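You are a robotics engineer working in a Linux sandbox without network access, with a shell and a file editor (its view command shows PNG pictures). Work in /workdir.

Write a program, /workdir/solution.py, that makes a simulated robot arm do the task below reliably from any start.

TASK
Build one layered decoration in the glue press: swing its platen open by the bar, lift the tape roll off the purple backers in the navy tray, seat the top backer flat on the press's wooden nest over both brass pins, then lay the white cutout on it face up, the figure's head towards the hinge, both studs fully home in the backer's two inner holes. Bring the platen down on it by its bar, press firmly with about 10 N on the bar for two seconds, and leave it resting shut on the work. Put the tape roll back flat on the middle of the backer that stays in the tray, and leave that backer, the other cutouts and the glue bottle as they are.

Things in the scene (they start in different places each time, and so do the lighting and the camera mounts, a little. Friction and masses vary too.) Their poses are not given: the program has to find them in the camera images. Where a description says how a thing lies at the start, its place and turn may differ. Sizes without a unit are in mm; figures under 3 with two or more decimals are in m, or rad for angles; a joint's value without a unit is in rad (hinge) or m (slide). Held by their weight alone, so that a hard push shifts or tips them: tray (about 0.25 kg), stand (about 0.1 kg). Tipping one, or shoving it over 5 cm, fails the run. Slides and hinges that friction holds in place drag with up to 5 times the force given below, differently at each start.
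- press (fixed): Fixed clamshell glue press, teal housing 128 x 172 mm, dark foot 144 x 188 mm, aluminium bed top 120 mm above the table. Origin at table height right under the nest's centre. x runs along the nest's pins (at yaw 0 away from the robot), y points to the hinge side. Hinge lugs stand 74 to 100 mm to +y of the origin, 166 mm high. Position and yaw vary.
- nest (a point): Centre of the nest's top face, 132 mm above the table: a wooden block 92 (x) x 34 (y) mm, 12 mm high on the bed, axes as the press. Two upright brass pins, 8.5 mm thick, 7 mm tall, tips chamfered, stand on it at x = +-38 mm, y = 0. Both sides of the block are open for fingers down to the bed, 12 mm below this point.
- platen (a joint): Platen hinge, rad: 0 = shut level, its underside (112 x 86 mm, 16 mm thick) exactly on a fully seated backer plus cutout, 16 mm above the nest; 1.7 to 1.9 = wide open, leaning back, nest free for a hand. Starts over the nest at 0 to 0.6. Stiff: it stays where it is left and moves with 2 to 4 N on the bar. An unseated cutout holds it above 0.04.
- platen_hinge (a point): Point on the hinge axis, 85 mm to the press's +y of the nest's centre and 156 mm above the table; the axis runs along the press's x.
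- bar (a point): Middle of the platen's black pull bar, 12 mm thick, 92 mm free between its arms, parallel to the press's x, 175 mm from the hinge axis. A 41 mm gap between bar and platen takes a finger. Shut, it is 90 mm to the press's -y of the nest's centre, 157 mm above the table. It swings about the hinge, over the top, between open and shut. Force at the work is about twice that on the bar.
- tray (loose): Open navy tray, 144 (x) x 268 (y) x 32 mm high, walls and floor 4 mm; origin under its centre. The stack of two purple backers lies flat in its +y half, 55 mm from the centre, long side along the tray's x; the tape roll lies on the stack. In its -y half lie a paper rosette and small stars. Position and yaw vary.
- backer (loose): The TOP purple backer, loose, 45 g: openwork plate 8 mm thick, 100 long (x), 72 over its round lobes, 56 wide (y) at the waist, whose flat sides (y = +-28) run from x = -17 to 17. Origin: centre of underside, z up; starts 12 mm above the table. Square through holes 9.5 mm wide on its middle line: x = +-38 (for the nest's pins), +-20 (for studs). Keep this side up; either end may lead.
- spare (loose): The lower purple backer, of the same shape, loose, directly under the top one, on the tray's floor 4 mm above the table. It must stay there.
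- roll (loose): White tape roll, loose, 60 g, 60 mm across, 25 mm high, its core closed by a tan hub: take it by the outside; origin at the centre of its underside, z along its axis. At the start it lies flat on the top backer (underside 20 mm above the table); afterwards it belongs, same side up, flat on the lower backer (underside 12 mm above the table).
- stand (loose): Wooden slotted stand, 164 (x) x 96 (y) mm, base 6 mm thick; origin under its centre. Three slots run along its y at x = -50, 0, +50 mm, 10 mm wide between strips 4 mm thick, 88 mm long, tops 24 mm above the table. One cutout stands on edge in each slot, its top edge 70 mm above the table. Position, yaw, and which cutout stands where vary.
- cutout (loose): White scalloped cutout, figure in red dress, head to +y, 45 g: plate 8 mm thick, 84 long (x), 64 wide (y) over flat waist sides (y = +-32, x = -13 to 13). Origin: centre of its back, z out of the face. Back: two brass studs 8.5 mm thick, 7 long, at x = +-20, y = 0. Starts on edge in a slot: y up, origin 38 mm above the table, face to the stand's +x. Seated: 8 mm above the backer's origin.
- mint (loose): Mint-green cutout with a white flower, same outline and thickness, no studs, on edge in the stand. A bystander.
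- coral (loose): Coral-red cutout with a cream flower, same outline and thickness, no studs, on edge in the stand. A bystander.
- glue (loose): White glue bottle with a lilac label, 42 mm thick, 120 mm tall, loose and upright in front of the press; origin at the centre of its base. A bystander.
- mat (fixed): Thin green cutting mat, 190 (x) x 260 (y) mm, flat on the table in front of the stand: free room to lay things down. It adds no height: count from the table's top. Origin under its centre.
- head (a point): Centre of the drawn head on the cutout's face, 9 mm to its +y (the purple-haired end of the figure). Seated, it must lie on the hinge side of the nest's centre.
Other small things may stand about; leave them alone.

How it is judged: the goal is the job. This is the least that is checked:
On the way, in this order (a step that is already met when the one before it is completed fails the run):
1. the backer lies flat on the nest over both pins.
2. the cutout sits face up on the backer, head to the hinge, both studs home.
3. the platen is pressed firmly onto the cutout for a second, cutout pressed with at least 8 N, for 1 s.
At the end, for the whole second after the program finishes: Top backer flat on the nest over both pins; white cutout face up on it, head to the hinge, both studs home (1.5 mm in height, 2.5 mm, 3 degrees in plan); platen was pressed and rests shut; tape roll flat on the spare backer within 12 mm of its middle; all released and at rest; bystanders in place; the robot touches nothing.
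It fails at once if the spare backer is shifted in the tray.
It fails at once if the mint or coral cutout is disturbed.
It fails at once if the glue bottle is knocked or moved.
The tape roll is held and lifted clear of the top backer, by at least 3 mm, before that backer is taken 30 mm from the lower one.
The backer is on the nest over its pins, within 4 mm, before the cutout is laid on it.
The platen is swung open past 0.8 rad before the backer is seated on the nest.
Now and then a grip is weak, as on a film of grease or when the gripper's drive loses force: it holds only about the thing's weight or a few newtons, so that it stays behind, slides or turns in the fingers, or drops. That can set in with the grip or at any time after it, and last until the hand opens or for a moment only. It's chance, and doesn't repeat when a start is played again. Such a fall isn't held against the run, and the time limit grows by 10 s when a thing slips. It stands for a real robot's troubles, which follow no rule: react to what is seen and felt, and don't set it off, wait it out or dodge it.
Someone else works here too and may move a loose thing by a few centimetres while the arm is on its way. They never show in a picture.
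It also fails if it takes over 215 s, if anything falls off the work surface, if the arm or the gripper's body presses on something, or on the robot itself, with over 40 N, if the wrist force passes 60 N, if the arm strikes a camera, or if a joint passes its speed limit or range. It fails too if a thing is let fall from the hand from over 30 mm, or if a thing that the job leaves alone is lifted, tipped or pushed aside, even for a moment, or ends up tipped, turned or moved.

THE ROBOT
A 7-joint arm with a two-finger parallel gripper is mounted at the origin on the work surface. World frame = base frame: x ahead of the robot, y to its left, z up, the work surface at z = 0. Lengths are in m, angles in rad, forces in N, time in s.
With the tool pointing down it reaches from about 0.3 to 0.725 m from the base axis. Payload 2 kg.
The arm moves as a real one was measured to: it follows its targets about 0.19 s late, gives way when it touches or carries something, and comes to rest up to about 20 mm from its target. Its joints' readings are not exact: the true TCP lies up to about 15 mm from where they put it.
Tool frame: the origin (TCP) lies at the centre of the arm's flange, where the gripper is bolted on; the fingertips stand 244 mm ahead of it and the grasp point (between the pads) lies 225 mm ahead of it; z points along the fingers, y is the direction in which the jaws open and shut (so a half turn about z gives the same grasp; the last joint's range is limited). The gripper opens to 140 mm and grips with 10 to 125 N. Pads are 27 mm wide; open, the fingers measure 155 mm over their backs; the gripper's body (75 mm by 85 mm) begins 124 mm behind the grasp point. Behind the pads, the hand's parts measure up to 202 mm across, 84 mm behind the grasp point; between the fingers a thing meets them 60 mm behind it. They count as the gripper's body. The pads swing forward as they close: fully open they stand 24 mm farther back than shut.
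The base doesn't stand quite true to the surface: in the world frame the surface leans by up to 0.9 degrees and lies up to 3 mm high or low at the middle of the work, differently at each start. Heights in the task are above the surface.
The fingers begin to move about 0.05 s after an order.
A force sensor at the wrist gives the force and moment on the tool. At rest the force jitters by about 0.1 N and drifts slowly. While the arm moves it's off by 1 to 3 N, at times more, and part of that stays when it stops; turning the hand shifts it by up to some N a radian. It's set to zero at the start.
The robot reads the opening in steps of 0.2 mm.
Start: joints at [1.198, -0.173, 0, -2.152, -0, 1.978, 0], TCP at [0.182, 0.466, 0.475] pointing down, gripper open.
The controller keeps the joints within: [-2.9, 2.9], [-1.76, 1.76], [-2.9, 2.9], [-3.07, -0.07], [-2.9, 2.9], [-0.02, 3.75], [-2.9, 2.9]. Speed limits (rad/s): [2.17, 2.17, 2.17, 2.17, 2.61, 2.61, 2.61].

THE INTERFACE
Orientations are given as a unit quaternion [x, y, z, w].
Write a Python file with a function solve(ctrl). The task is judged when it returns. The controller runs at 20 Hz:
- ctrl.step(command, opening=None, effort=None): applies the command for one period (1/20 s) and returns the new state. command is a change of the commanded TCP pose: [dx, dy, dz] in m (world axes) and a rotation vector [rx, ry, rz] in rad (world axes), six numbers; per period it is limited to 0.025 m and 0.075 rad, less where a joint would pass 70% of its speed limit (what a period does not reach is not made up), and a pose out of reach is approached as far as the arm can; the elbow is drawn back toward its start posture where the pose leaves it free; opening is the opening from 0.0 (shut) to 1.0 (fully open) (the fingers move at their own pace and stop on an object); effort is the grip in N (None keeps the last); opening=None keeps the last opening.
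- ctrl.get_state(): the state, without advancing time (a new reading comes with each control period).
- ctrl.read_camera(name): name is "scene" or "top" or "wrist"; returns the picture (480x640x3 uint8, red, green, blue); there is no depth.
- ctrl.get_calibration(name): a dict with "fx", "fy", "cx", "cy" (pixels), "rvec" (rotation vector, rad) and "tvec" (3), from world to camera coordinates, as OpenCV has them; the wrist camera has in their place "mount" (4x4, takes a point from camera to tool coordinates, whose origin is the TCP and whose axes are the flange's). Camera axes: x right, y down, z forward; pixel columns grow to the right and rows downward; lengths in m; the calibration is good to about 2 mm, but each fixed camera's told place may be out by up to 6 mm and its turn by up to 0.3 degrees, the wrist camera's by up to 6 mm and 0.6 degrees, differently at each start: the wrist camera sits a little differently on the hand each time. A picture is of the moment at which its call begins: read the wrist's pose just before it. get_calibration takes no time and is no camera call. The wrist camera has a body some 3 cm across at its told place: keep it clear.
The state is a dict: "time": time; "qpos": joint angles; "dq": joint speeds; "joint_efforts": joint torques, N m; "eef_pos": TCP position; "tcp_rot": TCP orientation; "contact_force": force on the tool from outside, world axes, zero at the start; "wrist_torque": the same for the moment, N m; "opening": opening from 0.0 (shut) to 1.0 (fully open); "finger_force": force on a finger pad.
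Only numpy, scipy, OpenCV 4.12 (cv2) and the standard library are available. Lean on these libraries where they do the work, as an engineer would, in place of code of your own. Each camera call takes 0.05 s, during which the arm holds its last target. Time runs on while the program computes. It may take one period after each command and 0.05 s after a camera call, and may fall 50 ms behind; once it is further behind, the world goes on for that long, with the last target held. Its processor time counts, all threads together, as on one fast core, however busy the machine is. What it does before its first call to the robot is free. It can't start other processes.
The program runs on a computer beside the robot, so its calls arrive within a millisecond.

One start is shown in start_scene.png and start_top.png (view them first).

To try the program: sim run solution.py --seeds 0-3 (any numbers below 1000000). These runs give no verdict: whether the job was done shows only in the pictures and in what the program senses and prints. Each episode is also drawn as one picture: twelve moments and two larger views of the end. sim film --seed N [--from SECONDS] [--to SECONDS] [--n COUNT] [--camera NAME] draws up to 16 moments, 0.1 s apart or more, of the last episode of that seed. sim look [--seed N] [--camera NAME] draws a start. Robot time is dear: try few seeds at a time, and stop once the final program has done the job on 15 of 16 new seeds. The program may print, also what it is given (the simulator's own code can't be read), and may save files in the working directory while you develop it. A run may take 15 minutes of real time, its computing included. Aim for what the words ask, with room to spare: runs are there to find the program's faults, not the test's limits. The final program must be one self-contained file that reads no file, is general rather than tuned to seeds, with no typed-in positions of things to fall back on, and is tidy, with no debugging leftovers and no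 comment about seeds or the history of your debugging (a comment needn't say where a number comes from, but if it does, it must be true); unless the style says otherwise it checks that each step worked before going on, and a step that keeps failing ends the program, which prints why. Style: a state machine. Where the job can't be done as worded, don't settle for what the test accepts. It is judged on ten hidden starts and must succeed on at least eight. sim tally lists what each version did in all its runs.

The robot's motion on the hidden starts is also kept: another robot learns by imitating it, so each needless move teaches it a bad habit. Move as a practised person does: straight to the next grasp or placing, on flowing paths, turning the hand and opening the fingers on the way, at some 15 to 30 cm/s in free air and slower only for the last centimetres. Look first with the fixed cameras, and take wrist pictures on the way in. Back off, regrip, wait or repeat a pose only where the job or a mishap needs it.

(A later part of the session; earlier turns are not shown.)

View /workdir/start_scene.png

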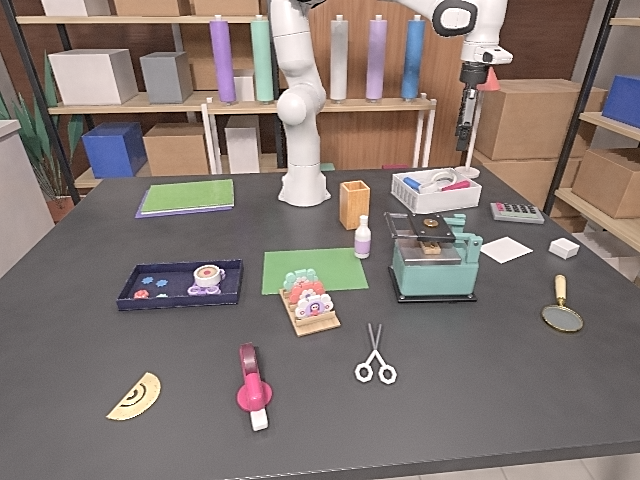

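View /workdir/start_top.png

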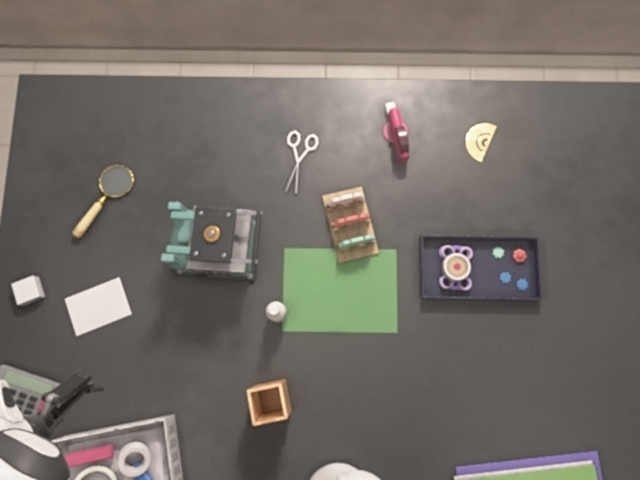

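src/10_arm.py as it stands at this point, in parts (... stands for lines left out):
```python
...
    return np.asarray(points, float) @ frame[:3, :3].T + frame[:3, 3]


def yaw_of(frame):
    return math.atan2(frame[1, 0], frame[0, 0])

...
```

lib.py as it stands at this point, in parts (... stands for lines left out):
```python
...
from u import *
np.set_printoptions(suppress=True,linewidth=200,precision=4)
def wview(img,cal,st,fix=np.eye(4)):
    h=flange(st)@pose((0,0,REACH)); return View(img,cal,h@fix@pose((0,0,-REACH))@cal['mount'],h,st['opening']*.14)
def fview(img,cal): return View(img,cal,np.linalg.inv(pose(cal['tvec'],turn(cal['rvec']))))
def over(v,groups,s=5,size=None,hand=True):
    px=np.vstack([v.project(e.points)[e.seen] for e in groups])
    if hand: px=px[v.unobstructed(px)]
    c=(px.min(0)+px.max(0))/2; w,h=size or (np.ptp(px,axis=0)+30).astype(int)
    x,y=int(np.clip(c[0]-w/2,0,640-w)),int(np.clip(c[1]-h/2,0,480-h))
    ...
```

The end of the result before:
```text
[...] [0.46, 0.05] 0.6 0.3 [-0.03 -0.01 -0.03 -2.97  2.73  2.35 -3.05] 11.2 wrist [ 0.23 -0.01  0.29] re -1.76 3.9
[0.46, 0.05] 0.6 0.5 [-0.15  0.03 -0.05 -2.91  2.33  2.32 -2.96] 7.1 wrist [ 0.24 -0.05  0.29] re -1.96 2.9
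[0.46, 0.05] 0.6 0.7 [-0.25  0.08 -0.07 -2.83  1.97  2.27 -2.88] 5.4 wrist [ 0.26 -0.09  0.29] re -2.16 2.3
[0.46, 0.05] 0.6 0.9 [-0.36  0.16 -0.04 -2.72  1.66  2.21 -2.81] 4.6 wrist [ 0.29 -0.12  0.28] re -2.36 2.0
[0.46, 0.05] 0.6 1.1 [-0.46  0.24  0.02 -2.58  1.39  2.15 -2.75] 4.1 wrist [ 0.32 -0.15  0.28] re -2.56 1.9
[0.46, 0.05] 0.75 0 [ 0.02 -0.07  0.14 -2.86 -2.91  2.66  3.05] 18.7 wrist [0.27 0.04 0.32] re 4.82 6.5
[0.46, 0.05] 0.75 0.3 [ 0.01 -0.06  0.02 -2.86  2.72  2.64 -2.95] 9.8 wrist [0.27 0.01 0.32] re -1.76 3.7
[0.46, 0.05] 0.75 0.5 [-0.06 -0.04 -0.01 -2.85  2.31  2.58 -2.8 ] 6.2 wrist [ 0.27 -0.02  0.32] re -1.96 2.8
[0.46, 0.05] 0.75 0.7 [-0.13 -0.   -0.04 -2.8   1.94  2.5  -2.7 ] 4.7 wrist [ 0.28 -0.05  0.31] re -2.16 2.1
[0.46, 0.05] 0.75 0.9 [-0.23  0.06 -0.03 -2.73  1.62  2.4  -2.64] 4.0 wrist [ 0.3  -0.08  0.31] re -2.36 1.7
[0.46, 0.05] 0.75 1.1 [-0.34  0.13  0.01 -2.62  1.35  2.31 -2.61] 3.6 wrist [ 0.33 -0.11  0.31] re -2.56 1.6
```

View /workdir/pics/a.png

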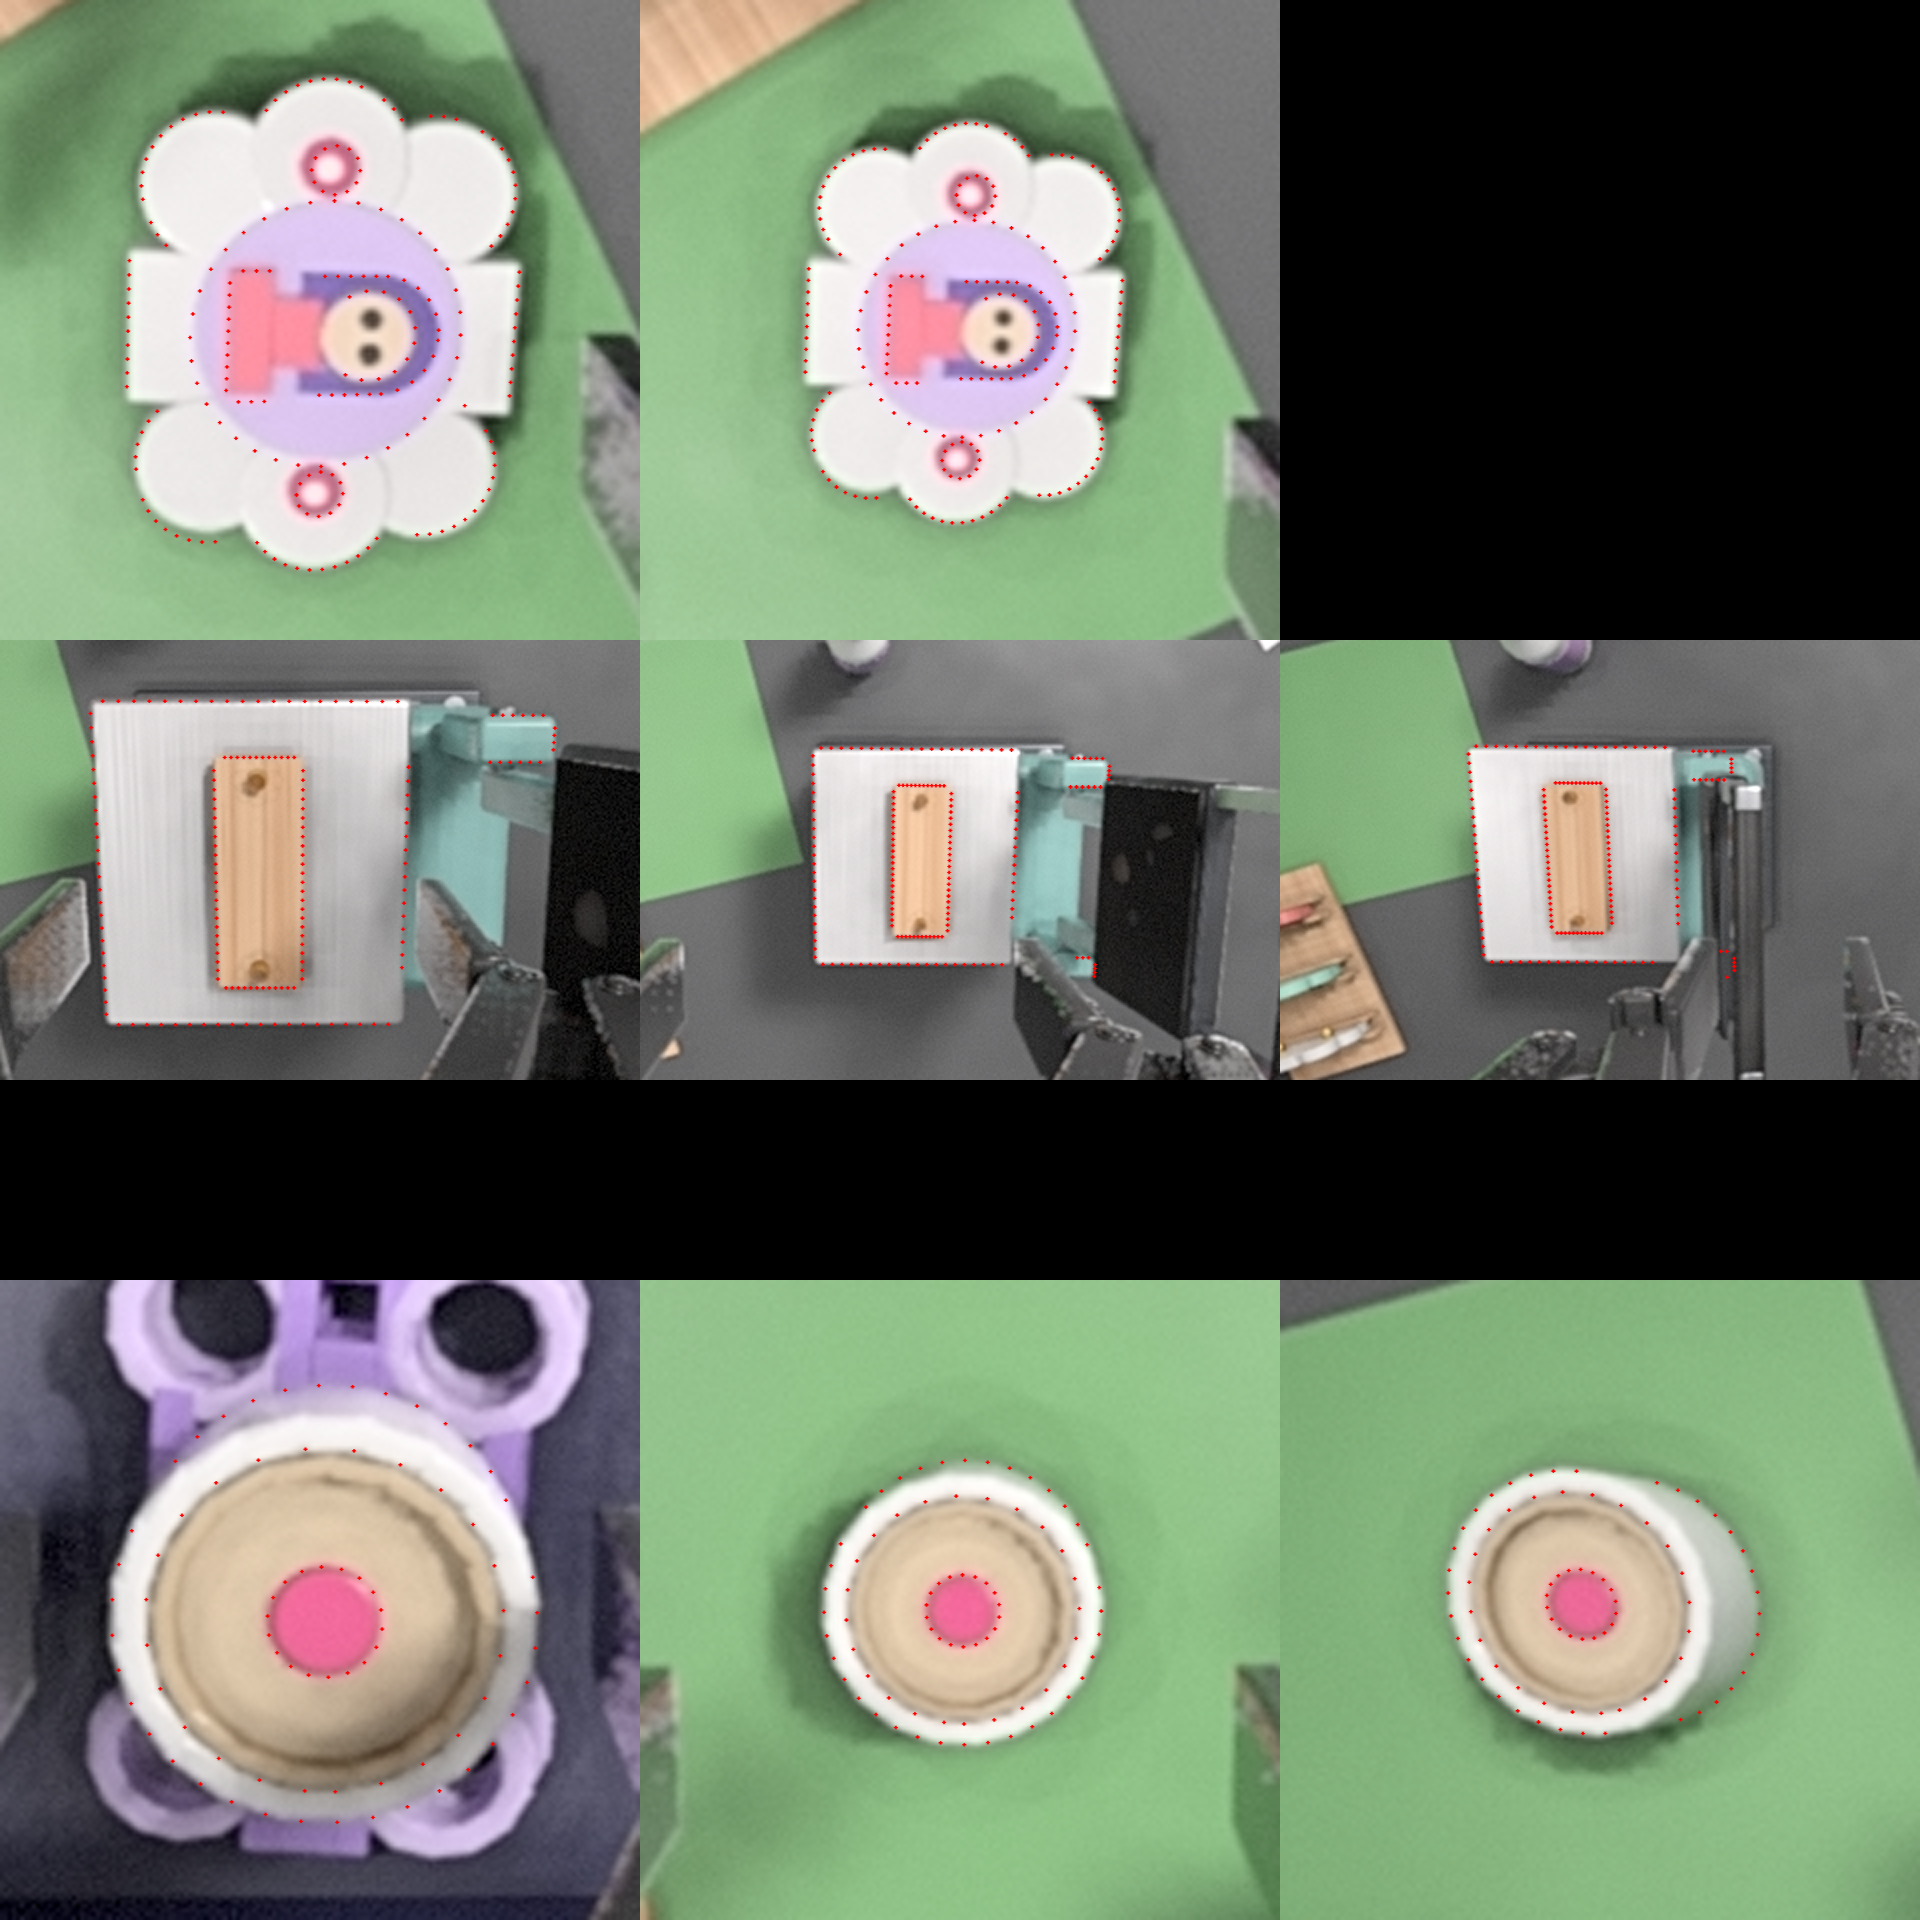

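```bash
cd /workdir; python3 - <<'E'
s=open('src/20_vision.py').read()
a=s.index('class Edges(');b=s.index('# ---------------------------------------------------------------- the hand')
s=s[:a]+'''def fit_pose(view, edges, frame, sigma, **options):
    """Refine a rigid thing's pose. Returns the pose and the fit's support."""
    def placed(values):
        return frame @ pose(values[:3], turn(values[3:]))

    fit = fit_edges([view], lambda values, _: edges(placed(values), view), np.zeros(6), sigma, **options)
    return placed(fit.values), fit.support


def colour_score(view, patches, points):
    """How well pictured colours agree with a thing's patches, from -1 to 1.

    points holds the patches' points in the world, for any number of trial poses.
    """
    pixels, total, first = view.project(points), 0.0, 0
    for colour, weight, local in patches:
        total = total + weight * sample(view.votes(colour), pixels[..., first:first + len(local), :]).mean(axis=-1)
        first += len(local)
    return total / sum(abs(weight) for _, weight, _ in patches)


def search(view, patches, centre, reach, yaws, tilt=np.eye(3)):
    """Slide and turn a thing's colour patches over a level plane. Returns the best pose and its score."""
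    local = np.vstack([points for _, _, points in patches]) @ tilt.T

    def grid(middle, half, step):
        steps = np.arange(-half, half + step / 2, step)
        return middle + box_corners(steps, steps, (0,))

    def best(places, turns, some=patches, keep=1):
        count = sum(len(points) for _, _, points in some)
        turned = np.array([local[:count] @ turn((0, 0, yaw)).T for yaw in turns], np.float32)
        scores = colour_score(view, some, turned + places[:, None, None].astype(np.float32))
        top = np.argsort(-scores.max(axis=1))[:keep]
        return places[top], turns[np.argmax(scores[top[0]])], scores.max()

    places = best(grid(centre, reach, 0.006), yaws[len(yaws) // 2:][:1], patches[:1], keep=120)[0]
    places, yaw, _ = best(places, yaws)
    places, yaw, score = best(grid(places[0], 0.0045, 0.0015), yaw + np.linspace(-0.08, 0.08, 5) * (len(yaws) > 1))
    return flat_pose(*places[0], yaw) @ pose(rotation=tilt), score


'''+s[b:]
s=s.replace('''    def mask(self, colour):
        if not self.masks:
            self.masks["hsv"] = cv2.cvtColor(cv2.blur(self.image, (2, 2)), cv2.COLOR_RGB2HSV)
        if colour not in self.masks:
            self.masks[colour] = np.bitwise_or.reduce(
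                [cv2.inRange(self.masks["hsv"], low, high) for low, high in COLOURS[colour]])
        return self.masks[colour]
''','''    def hide(self, hulls):
        """Leave out what lies behind these convex bodies."""
        for points in hulls:
            cv2.fillConvexPoly(self.free, cv2.convexHull(self.project(points).astype(np.int32)), 0)
        self.colours.clear()

    def votes(self, colour):
        """A map that is 1 where the picture has this colour, -1 where it has not, 0 where hidden."""
        if colour not in self.colours:
            hsv = cv2.cvtColor(self.image, cv2.COLOR_RGB2HSV)
            mask = np.bitwise_or.reduce([cv2.inRange(hsv, low, high) for low, high in COLOURS[colour]])
            self.colours[colour] = cv2.blur((mask.astype(np.float32) / 127.5 - 1) * self.free, (3, 3))
        return self.colours[colour]
''')
a=s.index('    def unobstructed');b=s.index('def sample')
s=s[:a]+'''    def shows(self, pixels):
        return sample(self.free, pixels) > 0


'''+s[b:]
s=s.replace("        self.masks = {}\n","        self.free = np.pad(np.ones(np.subtract(image.shape[:2], 8), np.uint8), 4)\n        self.colours = {}\n")
s=s.replace("(view.unobstructed(pixels) if behind_hand else True)","view.shows(pixels)").replace(", behind_hand=True","")
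s=s.replace('''        local = (points - self.camera[:3, 3]) @ self.camera[:3, :3]
        return local[..., :2] / np.maximum(local[..., 2:], 0.02) * self.focal + self.centre
''','''        matrix = (self.lens @ np.linalg.inv(self.camera)[:3]).astype(points.dtype)
        seen = cv2.transform(points.reshape(-1, 1, 3), matrix).reshape(points.shape)
        return seen[..., :2] / np.maximum(seen[..., 2:], 0.02)
''')
a=s.index('    def point_at');b=s.index('    def hide');s=s[:a]+s[b:]
s=s.replace('''        self.focal = np.array([calibration["fx"], calibration["fy"]])
        self.centre = np.array([calibration["cx"], calibration["cy"]])
''','''        self.lens = np.array([[calibration["fx"], 0, calibration["cx"]],
                              [0, calibration["fy"], calibration["cy"]], [0, 0, 1]])
''')
s=s.replace('''    flat = pixels.reshape(-1, pixels.shape[-2], 2).astype(np.float32)
''','''    flat = pixels.reshape(-1, pixels.shape[-2], 2).astype(np.float32, copy=False)
''')
s=s.replace("BRIGHT = np.full(3, 1 / 3)\n",'''COLOURS = {     # ranges of hue, saturation and value
    "purple": [((126, 25, 125), (148, 190, 255))],
    "teal": [((72, 35, 50), (98, 255, 255))],
    "green": [((40, 45, 60), (68, 255, 255))],
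    "wood": [((7, 50, 90), (24, 200, 255))],
    "tan": [((10, 25, 110), (30, 130, 255))],
    "brass": [((14, 60, 70), (30, 255, 255))],
    "red": [((160, 55, 120), (180, 255, 255)), ((0, 55, 120), (5, 255, 255))],
    "white": [((0, 0, 150), (180, 32, 255))],
}
DARK = np.full(3, -1 / 3)
''')
s=s[:s.index('# ---------------------------------------------------------------- the hand')]
open('src/20_vision.py','w').write(s)
E
cat > src/30_models.py <<'E'
# ---------------------------------------------------------------- shapes (written in mm, kept in m)

MM = 0.001
MIRROR_X = ((1, 1, 1), (-1, 1, 1))
MIRROR_XY = MIRROR_X + ((1, -1, 1), (-1, -1, 1))
X, Y, Z = np.eye(3)


class Edges(namedtuple("Edges", "points along outward seen contrast")):
    """Points on a thing's edges, with the edge's direction and the side that is off the thing."""

    def placed(self, frame):
        rotation = frame[:3, :3].T
        return Edges(self.points @ rotation + frame[:3, 3], self.along @ rotation,
                     self.outward @ rotation, self.seen, self.contrast)

    def facing(self, frame, view):
        """Which points have their side wall turned to the camera."""
        camera = (view.camera[:3, 3] - frame[:3, 3]) @ frame[:3, :3]
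        return np.sum((camera - self.points) * self.outward, axis=1) > 0

    def silhouette(self, frame, view, thickness):
        """A plate's outline as pictured: its lower edge where the side wall shows, else its upper."""
        return self._replace(points=self.points - np.outer(self.facing(frame, view), Z * thickness)).placed(frame)

    def skyline(self, frame, view):
        """Only the edges with no side wall showing."""
        return self._replace(seen=~self.facing(frame, view)).placed(frame)


def line(start, end, outward, count):
    start, end = np.multiply(start, MM), np.multiply(end, MM)
    along = np.tile((end - start) / np.linalg.norm(end - start), (count, 1))
    return Edges(np.linspace(start, end, count), along, np.tile(outward, (count, 1)), np.ones(count, bool), None)


def arc(centre, radius, first, last, count, hole=False):
    angles = np.radians(np.linspace(first, last, count))
    spokes = np.c_[np.cos(angles), np.sin(angles), np.zeros(count)]
    return Edges((centre + spokes * radius) * MM, np.cross(Z, spokes), -spokes if hole else spokes,
                 np.ones(count, bool), None)


def join(*parts, mirror=((1, 1, 1),), contrast=None):
    points, along, outward = (np.vstack([part[k] * sign for sign in mirror for part in parts]) for k in range(3))
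    return Edges(points, along, outward, np.ones(len(points), bool), contrast)


def rectangle(x, y, z, count):
    """The edges of a level rectangle with these half sizes."""
    return join(line((x, y / count / 2, z), (x, y * 0.92, z), X, count),
                line((x / count / 2, y, z), (x * 0.92, y, z), Y, count), mirror=MIRROR_XY)


def spots(xs, ys, zs):
    return box_corners(xs, ys, zs) * MM


def ring(radius, z, count=12, centre=(0, 0)):
    return arc((*centre, z), radius, 0, 360 - 360 / count, count).points


def border(x, y, z, count=3):
    return rectangle(x, y, z, count).points


# A patch is (colour, weight, points); a negative weight says that the colour is not there.
# A thing's first patch lies near its middle.

MAT_SIZE = (95, 130)
MAT_EDGES = rectangle(*MAT_SIZE, 0, 16)._replace(contrast=np.array([-0.5, 1.3, -0.5]))
MAT_PATCHES = [("green", 1, np.vstack([ring(85, 0, 16), ring(40, 0, 6)])), ("green", 1, border(88, 123, 0, 5)),
               ("green", -2, border(102, 137, 0, 5))]

ROLL_RIM = arc((0, 0, 25), 29.6, 0, 352, 44)
ROLL_TOP = join(arc((0, 0, 25), 24.6, 0, 350, 30), arc((0, 0, 24.4), 8, 0, 340, 18))
ROLL_PATCHES = [("tan", 1, ring(16, 25)), ("red", 1, ring(3.5, 25, 5)), ("white", 1, ring(27.3, 25, 16))]

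BACKER_TOP = join(
    arc((34.3, 20.5, 8), 14.9, -30, 140, 18), arc((34.3, 20.5, 8), 10, -50, 230, 18, hole=True),
    line((50, 1, 8), (50, 8, 8), X, 4), line((1, 28, 8), (17, 28, 8), Y, 7), line((6, 10.1, 8), (18, 10.1, 8), Y, 5),
    line((6, 23, 8), (16, 23, 8), -Y, 4), line((3.4, 13, 8), (3.4, 20, 8), X, 3),
    *[edge for x in (20, 38) for edge in (line((x - 3, 4.75, 8), (x + 3, 4.75, 8), -Y, 3),
                                          line((x - 4.75, 1, 8), (x - 4.75, 3, 8), X, 2),
                                          line((x + 4.75, 1, 8), (x + 4.75, 3, 8), -X, 2))], mirror=MIRROR_XY)
BACKER_RINGS = np.vstack([ring(12.5, 8, 8, (x, y)) for x in (-34.3, 34.3) for y in (-20.5, 20.5)])
BACKER_PATCHES = [("purple", 0.5, np.vstack([spots((-29, -12, 0, 12, 29), (-7, 7), (8,)), spots((-9, 0, 9), (-25, 25), (8,))])),
                  ("purple", 1.5, BACKER_RINGS), ("purple", -1.5, border(58, 42, 8, 4)),
                  ("purple", -0.5, spots((-9, 9), (-34, 34), (8,)))]

CUTOUT_RIM = join(arc((29, 0, 8), 12.6, 5, 55, 6), arc((23.7, 18.4, 8), 12, -5, 135, 14),
                  line((1, 32, 8), (11, 32, 8), Y, 5), mirror=MIRROR_XY)
CUTOUT_FIGURE = join(arc((0, 0, 8), 22.3, -85, 85, 18), arc((27.8, 0, 8), 4.5, 0, 330, 12),
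                     arc((0, 9, 8), 10.1, 5, 85, 7), line((10.1, -1, 8), (10.1, 8, 8), X, 5),
                     arc((0, 7.6, 8), 7.7, -30, 80, 7), line((11, -15, 8), (11, -10, 8), X, 3),
                     line((1, -16.2, 8), (9, -16.2, 8), -Y, 5), mirror=MIRROR_X)
CUTOUT_STUDS = join(line((15.75, 0, -1), (15.75, 0, -4.5), -X, 4), line((24.25, 0, -1), (24.25, 0, -4.5), X, 4),
                    mirror=MIRROR_X)
CUTOUT_CREST = join(line((13, 32, 1), (13, 32, 7), X, 4), line((41.6, 0, 1), (41.6, 0, 7), X, 5), mirror=MIRROR_X)
CUTOUT_PATCHES = [("white", 1, ring(27, 8, 14)), ("red", 1, spots((-7, 0, 7), (-14, -10), (8,))),
                  ("purple", 0.5, np.vstack([ring(19.5, 8, 8), spots((0,), (17,), (8,))])),
                  ("white", 1, np.vstack([spots((-37, 37), (0,), (8,)), spots((-29, 29), (-23, 23), (8,))])),
                  ("white", -0.7, border(49, 39, 8))]
IN_SLOT = np.array([[0, 0, 1], [1, 0, 0], [0, 1, 0.0]])       # the cutout's axes in the stand's
STUD_TILT = 0.235                                             # lying on its studs and one waist side

SLOTS = (-50, 0, 50)
STAND_BASE = rectangle(82, 48, 6, 10)
STAND_PATCHES = [("wood", 1, spots((-28, -22, 22, 28), (-30, -10, 10, 30), (6,))),
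                 ("wood", 1, np.vstack([spots((-76, 76), (-42, -21, 0, 21, 42), (6,)), spots((-25, 25), (-43, 43), (6,))])),
                 ("wood", -1.5, border(88, 54, 6, 4)), ("wood", -1, spots(SLOTS, (-24, -8, 8, 24), (69,)))]

GLUE_PATCHES = [("white", 1, np.vstack([ring(5, 118, 4), ring(12, 85, 6)])), ("white", -1, ring(42, 85))]

# The press's frame is that of its nest. The platen's lies on the hinge axis.
NEST_HEIGHT = 0.132
HINGE = np.array([0, 0.085, 0.024])
BAR = np.array([0, -0.175, 0.001])
NEST_TOP = rectangle(46, 17, 0, 8)
BED_EDGES = join(line((68, -63, -12), (68, 56, -12), X, 22), line((3, -66, -12), (65, -66, -12), -Y, 12), mirror=MIRROR_X)
BED_BACK = line((-46, 59.2, -12), (46, 59.2, -12), Y, 16)
LUG_TOPS = join(line((64.4, 78, 34), (64.4, 96, 34), X, 6), line((49, 78, 34), (49, 96, 34), -X, 6),
                line((52, 99.6, 34), (61, 99.6, 34), Y, 4), mirror=MIRROR_X)
PLATEN_TOP = join(line((56, -124, 8), (56, -46, 8), X, 10), line((3, -42, 8), (44, -42, 8), Y, 7), mirror=MIRROR_X)
PLATEN_DISC = arc((0, -85, 13), 17, 0, 345, 24)
DISC_PATCHES = [("brass", 1, ring(11.5, 13, 10, (0, -85))), ("brass", -0.5, ring(24, 8, 10, (0, -85)))]
PRESS_PATCHES = [("teal", 1, np.vstack([spots((-40, -20, 0, 20, 40), (82, 92), (0,))])),
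                 ("teal", 1, spots((-60, -53, 53, 60), (79, 87, 95), (34,))),
                 ("teal", -1, np.vstack([spots((-58, -30, 0, 30, 58), (112,), (34,)), spots((-76, 76), (90, 100), (34,))])),
                 ("teal", -1, spots((-60, -30, 0, 30, 60), (-58, 0, 30), (0,))),
                 ("brass", 0.3, ring(11, 55, 8, (0, 8)))]


def platen_frame(press, angle):
    return press @ pose(HINGE, turn((-angle, 0, 0)))


def mat_edges(frame, view):
    return [MAT_EDGES.placed(frame)]


def roll_edges(frame, view):
    return [ROLL_RIM.skyline(frame, view), ROLL_TOP.placed(frame)]


def backer_edges(frame, view):
    return [BACKER_TOP.skyline(frame, view)]


def cutout_edges(frame, view):
    return [CUTOUT_RIM.placed(frame), CUTOUT_FIGURE.placed(frame)]


def standing_cutout_edges(frame, view):
    upper = CUTOUT_RIM._replace(seen=(CUTOUT_RIM.outward[:, 1] > 0.4) & (CUTOUT_RIM.points[:, 1] > 0.015))
    return [upper.placed(frame), CUTOUT_CREST.placed(frame), CUTOUT_STUDS.placed(frame)]


def stand_edges(frame, view):
    return [STAND_BASE.silhouette(frame, view, 0.006)]


def open_press_edges(frame, view):
    return [BED_EDGES.placed(frame), BED_BACK.placed(frame), LUG_TOPS.skyline(frame, view),
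            NEST_TOP.silhouette(frame, view, 0.012)]


def bar_edges(platen, view):
    """Both sides of the round bar as the camera sees them."""
    sight = (apply(platen, BAR) - view.camera[:3, 3]) @ platen[:3, :3]
    side = np.cross(X, sight) / np.linalg.norm(sight[1:])
    middle = BAR + np.outer(np.linspace(-0.042, 0.042, 14), X)
    outward = np.repeat([side, -side], len(middle), axis=0)
    return Edges(np.tile(middle, (2, 1)) + 0.006 * outward, np.tile(X, (len(outward), 1)), outward,
                 np.ones(len(outward), bool), None).placed(platen)


# ---------------------------------------------------------------- the hand's shape

def tip_ahead(gap):
    """How far the fingertips stand ahead of the hand's reference point: they swing on 100 mm links."""
    return 0.244 - REACH - 0.1 * (0.9988 - math.sqrt(1 - (gap / 0.2 - 0.049) ** 2))


def hand_hulls(gap):
    """Convex bodies, in the hand's frame, that cover what the hand hides from its camera."""
    tip, hulls = tip_ahead(gap) / MM, [spots((-28, 28), (-50, 50), (-170, -148))]
    for side in (-1, 1):
        inner = side * gap / 2 / MM
        hulls.append(spots((-14.5, 14.5), (inner - side, inner + side * 9), (tip - 70, tip + 1.5)))
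        hulls.append(np.vstack([spots((-18, 18), (inner + side * 3, inner + side * 45), (tip - 62,)),
                                spots((-18, 18), (side * 7, side * 70), (-165,))]))
    return hulls


def hand_balls(gap):
    """Balls (x, y, z, radius), in the hand's frame, that cover the hand, its camera and the wrist."""
    half, tip = gap / 2 / MM, tip_ahead(gap) / MM
    balls = [(0, 0, -165, 55), (-69, -14, -220, 25), (0, 0, -260, 60), (0, 0, -340, 85)]
    for side in (-1, 1):
        balls += [(-9, side * (half + 4), tip - 5, 6), (9, side * (half + 4), tip - 5, 6),
                  (0, side * (half + 4), tip - 35, 15), (0, side * (half + 20), tip - 72, 22),
                  (0, side * (half / 2 + 42), tip - 105, 24)]
    return np.array(balls) * MM


@lru_cache
def pad_edges(gap):
    """The outline of both fingertips, in the hand's frame."""
    tip, half, inner, outer = tip_ahead(gap) / MM, 12.35, gap / 2 / MM + 0.55, gap / 2 / MM + 6.9
    return join(line((-half, outer, tip - 24), (-half, outer, tip - 2), Y, 16),
                line((-half, inner + 1.7, tip), (-half, outer - 1.7, tip), -X, 3),
                line((2 - half, inner, tip), (half - 2, inner, tip), -Y, 15),
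                line((half, inner, tip - 3), (half, inner, tip - 19), -Y, 12),
                mirror=((1, 1, 1), (1, -1, 1)), contrast=DARK)


def fit_camera_error(views, start=None):
    """Where the fingertips appear to be, in pictures whose hand frame is the origin (six values)."""
    if start is None:
        view, steps = views[0], np.linspace(-0.009, 0.009, 13)
        pads, shifts = pad_edges(view.gap), box_corners(steps, steps, steps)
        grey = cv2.cvtColor(view.image, cv2.COLOR_RGB2GRAY).astype(np.float32)
        off, on = (sample(grey, view.project(pads.points + side * 0.001 * pads.outward + shifts[:, None]))
                   for side in (1, -1))
        start = np.r_[shifts[np.argmax(np.clip(off - on, -10, 25).sum(axis=1))], 0, 0, 0]
    return fit_edges(views, lambda values, view: [pad_edges(view.gap).placed(pose(values[:3], turn(values[3:])))],
                     np.zeros(6), [0.004] * 3 + [0.005] * 3, radii=(2.5, 2), start=start)


E
python3 - <<'E'
s=open('/workdir/src/10_arm.py').read()
s=s.replace("def yaw_of","def box_corners(xs, ys, zs):\n    return np.stack(np.meshgrid(xs, ys, zs, indexing=\"ij\"), axis=-1).reshape(-1, 3).astype(float)\n\n\ndef yaw_of")
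open('/workdir/src/10_arm.py','w').write(s)
s=open('/workdir/lib.py').read()
s=s.replace("return View(img,cal,h@fix@pose((0,0,-REACH))@cal['mount'],h,st['opening']*.14)","v=View(img,cal,h@fix@pose((0,0,-REACH))@cal['mount'],h,st['opening']*.14); v.hide([apply(h,p) for p in hand_hulls(v.gap)]); return v").replace("unobstructed","shows")
open('/workdir/lib.py','w').write(s)
E
cat > t.py <<'E'
from lib import *
import time
ims=[];im2=[]
YW=np.linspace(-.6,.6,13)
for i in range(12):
    d=load(i);top=fview(d['top'],d['top_cal']);sc=fview(d['scene'],d['scene_cal']);t=time.time()
    C=np.array([.5,0,0])
    st,s1=search(top,STAND_PATCHES,C,.4,YW); st,u1=fit_pose(top,stand_edges,st,[.005,.005,1e-4,1e-4,1e-4,.1],radii=(3,2))
    w=[colour_score(top,[('white',1,spots((x-2,x+2),(-20,-7,7,20),(68,)))],apply(st,spots((x-2,x+2),(-20,-7,7,20),(68,)))[None])[0] for x in SLOTS]
    mat,s2=search(top,MAT_PATCHES,st[:3,3]*[1,1,0],.25,YW); mat,u2=fit_pose(top,mat_edges,mat,[.01,.01,1e-4,1e-4,1e-4,.1],radii=(4,2,2))
    roll,s3=search(top,ROLL_PATCHES,C+[0,0,.02],.45,np.zeros(1))
    bk,s4=search(top,BACKER_PATCHES[1:],roll[:3,3]-[0,0,.008],.018,YW)
    pr,s5=search(top,PRESS_PATCHES,C+[0,0,.132],.45,YW)
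    gl,s6=search(top,GLUE_PATCHES,apply(pr,[-.16,-.05,-.132]),.12,np.zeros(1))
    an=np.linspace(0,.7,15);loc=np.vstack([p for _,_,p in DISC_PATCHES]);P=np.array([apply(platen_frame(pr,a),loc) for a in an])
    a1,a2=colour_score(top,DISC_PATCHES,P),colour_score(sc,DISC_PATCHES,P)
    print(i,np.round([s1,u1,s2,u2,s3,s4,s5,s6],2),np.round(w,1),an[a1.argmax()].round(2),an[a2.argmax()].round(2),a1.max().round(2),a2.max().round(2),round(time.time()-t,2),pr[:2,3],round(yaw_of(pr),2),st[:2,3],gl[:2,3])
    pf=platen_frame(pr,an[(a1+a2).argmax()])
    G=stand_edges(st,top)+mat_edges(mat,top)+roll_edges(roll,top)+[join(arc((34.3,20.5,8),13,0,300,6),mirror=MIRROR_XY).placed(bk)]+open_press_edges(pr,top)[:3]+[arc((0,0,100),21,0,330,12).placed(gl),bar_edges(pf,top)]
    ims.append(over(top,G,2,(470,200)))
    v=View(d['wrist'],d['wrist_cal'],pose((0,0,-REACH))@d['wrist_cal']['mount'],np.eye(4),.14);t=time.time();f=fit_camera_error([v]);print('    ',f.values*1000,round(f.support,2),round(time.time()-t,3))
    im2.append(over(v,[pad_edges(.14).placed(pose(f.values[:3],turn(f.values[3:])))],2,(350,80)))
sheet(ims,2);sheet(im2,2,'pics/b.png')
E
python3 t.py
```

View /workdir/pics/a.png

View /workdir/pics/b.png

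```text
0 [0.89 1.   0.89 0.94 0.93 0.76 0.84 1.  ] [-1.   0.7  0.6] 0.6 0.65 0.76 -0.09 0.13 [0.548  0.2085] -0.16 [ 0.5949 -0.0618] [0.3926 0.2116]
     [ 3.455  -1.6382 -2.173  -1.4197 -0.7998 -2.7737] 0.96 0.067
1 [0.62 0.54 0.82 0.88 0.92 0.68 0.91 1.  ] [ 0.3 -1.  -1. ] 0.55 0.35 0.82 -0.31 0.12 [0.572  0.3255] 0.34 [0.6989 0.0464] [0.4258 0.123 ]
     [ 2.7129  4.1898 -0.6835  0.6921  0.1292  1.7356] 0.83 0.028
2 [0.82 0.99 0.85 0.91 0.93 0.75 0.84 1.  ] [ 0.1  0.4 -1. ] 0.3 0.05 0.72 0.08 0.12 [0.5015 0.204 ] -0.1 [ 0.5807 -0.0388] [0.3478 0.1477]
     [ 4.3136 -1.4385  0.6401  1.782   0.3093  5.5131] 0.83 0.038
3 [0.79 1.   0.98 0.95 0.89 0.68 0.9  0.93] [ 0.2 -1.   0.1] 0.45 0.25 0.71 0.24 0.12 [0.5555 0.2685] 0.16 [0.6313 0.0547] [0.446  0.1456]
     [-0.161  -0.2052 -3.3509 -0.5508  0.3798 -0.0264] 0.82 0.041
4 [0.89 1.   0.88 0.77 0.97 0.53 0.78 0.8 ] [-1.   0.4  0.7] 0.55 0.5 0.66 0.35 0.11 [0.5705 0.3105] -0.14 [0.6207 0.0799] [0.5086 0.2938]
     [-0.494  -0.2391  4.7053 -2.3784  0.1147 -3.9733] 0.96 0.041
5 [0.78 0.98 0.91 0.8  0.97 0.75 0.83 1.  ] [ 0.2  0.7 -1. ] 0.65 0.55 0.91 0.25 0.16 [0.5825 0.2685] -0.06 [ 0.6398 -0.0216] [0.3973 0.1322]
     [-4.3939 -1.865   1.9406  1.9313  0.0306  5.7552] 0.92 0.053
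6 [0.93 0.96 0.75 0.7  0.94 0.64 0.87 1.  ] [-1.  -1.  -0.9] 0.25 0.1 0.56 0.0 0.21 [0.515  0.2985] 0.04 [0.5846 0.0253] [0.4066 0.1176]
     [ 1.2796 -1.7104 -4.9301 -2.0876 -0.6969 -4.8063] 0.84 0.058
7 [0.8  1.   0.98 0.93 0.95 0.67 0.81 1.  ] [ 0.5  0.7 -1. ] 0.6 0.6 0.84 0.25 0.2 [0.56   0.2895] -0.1 [ 0.6188 -0.0133] [0.4123 0.1447]
     [ 0.7288  0.984  -2.1665 -0.8462  0.1669 -1.6649] 0.93 0.058
8 [0.91 1.   0.85 0.85 0.97 0.7  0.96 1.  ] [-1.   0.7  0.8] 0.35 0.1 0.87 0.15 0.21 [0.491  0.2625] 0.24 [ 0.5806 -0.0437] [0.382  0.1369]
     [ 1.508   1.3529 -1.7306  2.1818  0.4294  5.9746] 0.86 0.041
9 [0.75 0.99 0.94 1.   0.85 0.66 0.94 1.  ] [ 0.2 -1.   0.2] 0.35 0.2 0.77 0.27 0.14 [0.617 0.246] 0.26 [0.658  0.0181] [0.4047 0.1775]
     [-0.1833 -2.9712 -1.5514  1.0003 -0.2168  2.1035] 0.83 0.035
10 [0.77 1.   0.98 1.   0.95 0.74 0.9  1.  ] [ 0.8  0.9 -1. ] 0.6 0.55 0.75 -0.01 0.16 [0.6155 0.186 ] -0.06 [ 0.6511 -0.0316] [0.3898 0.1712]
     [ 3.3147  3.9797  2.7993  0.4332 -0.4911  0.0782] 0.76 0.053
11 [0.66 0.99 0.87 0.83 0.96 0.59 0.76 1.  ] [ 0.8 -1.   0.6] 0.65 0.5 0.79 0.2 0.2 [0.542  0.2955] -0.2 [0.653  0.0146] [0.3468 0.1598]
     [ 5.1465 -2.6082  2.194   1.2223 -0.0543  1.6822] 0.89 0.052
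```

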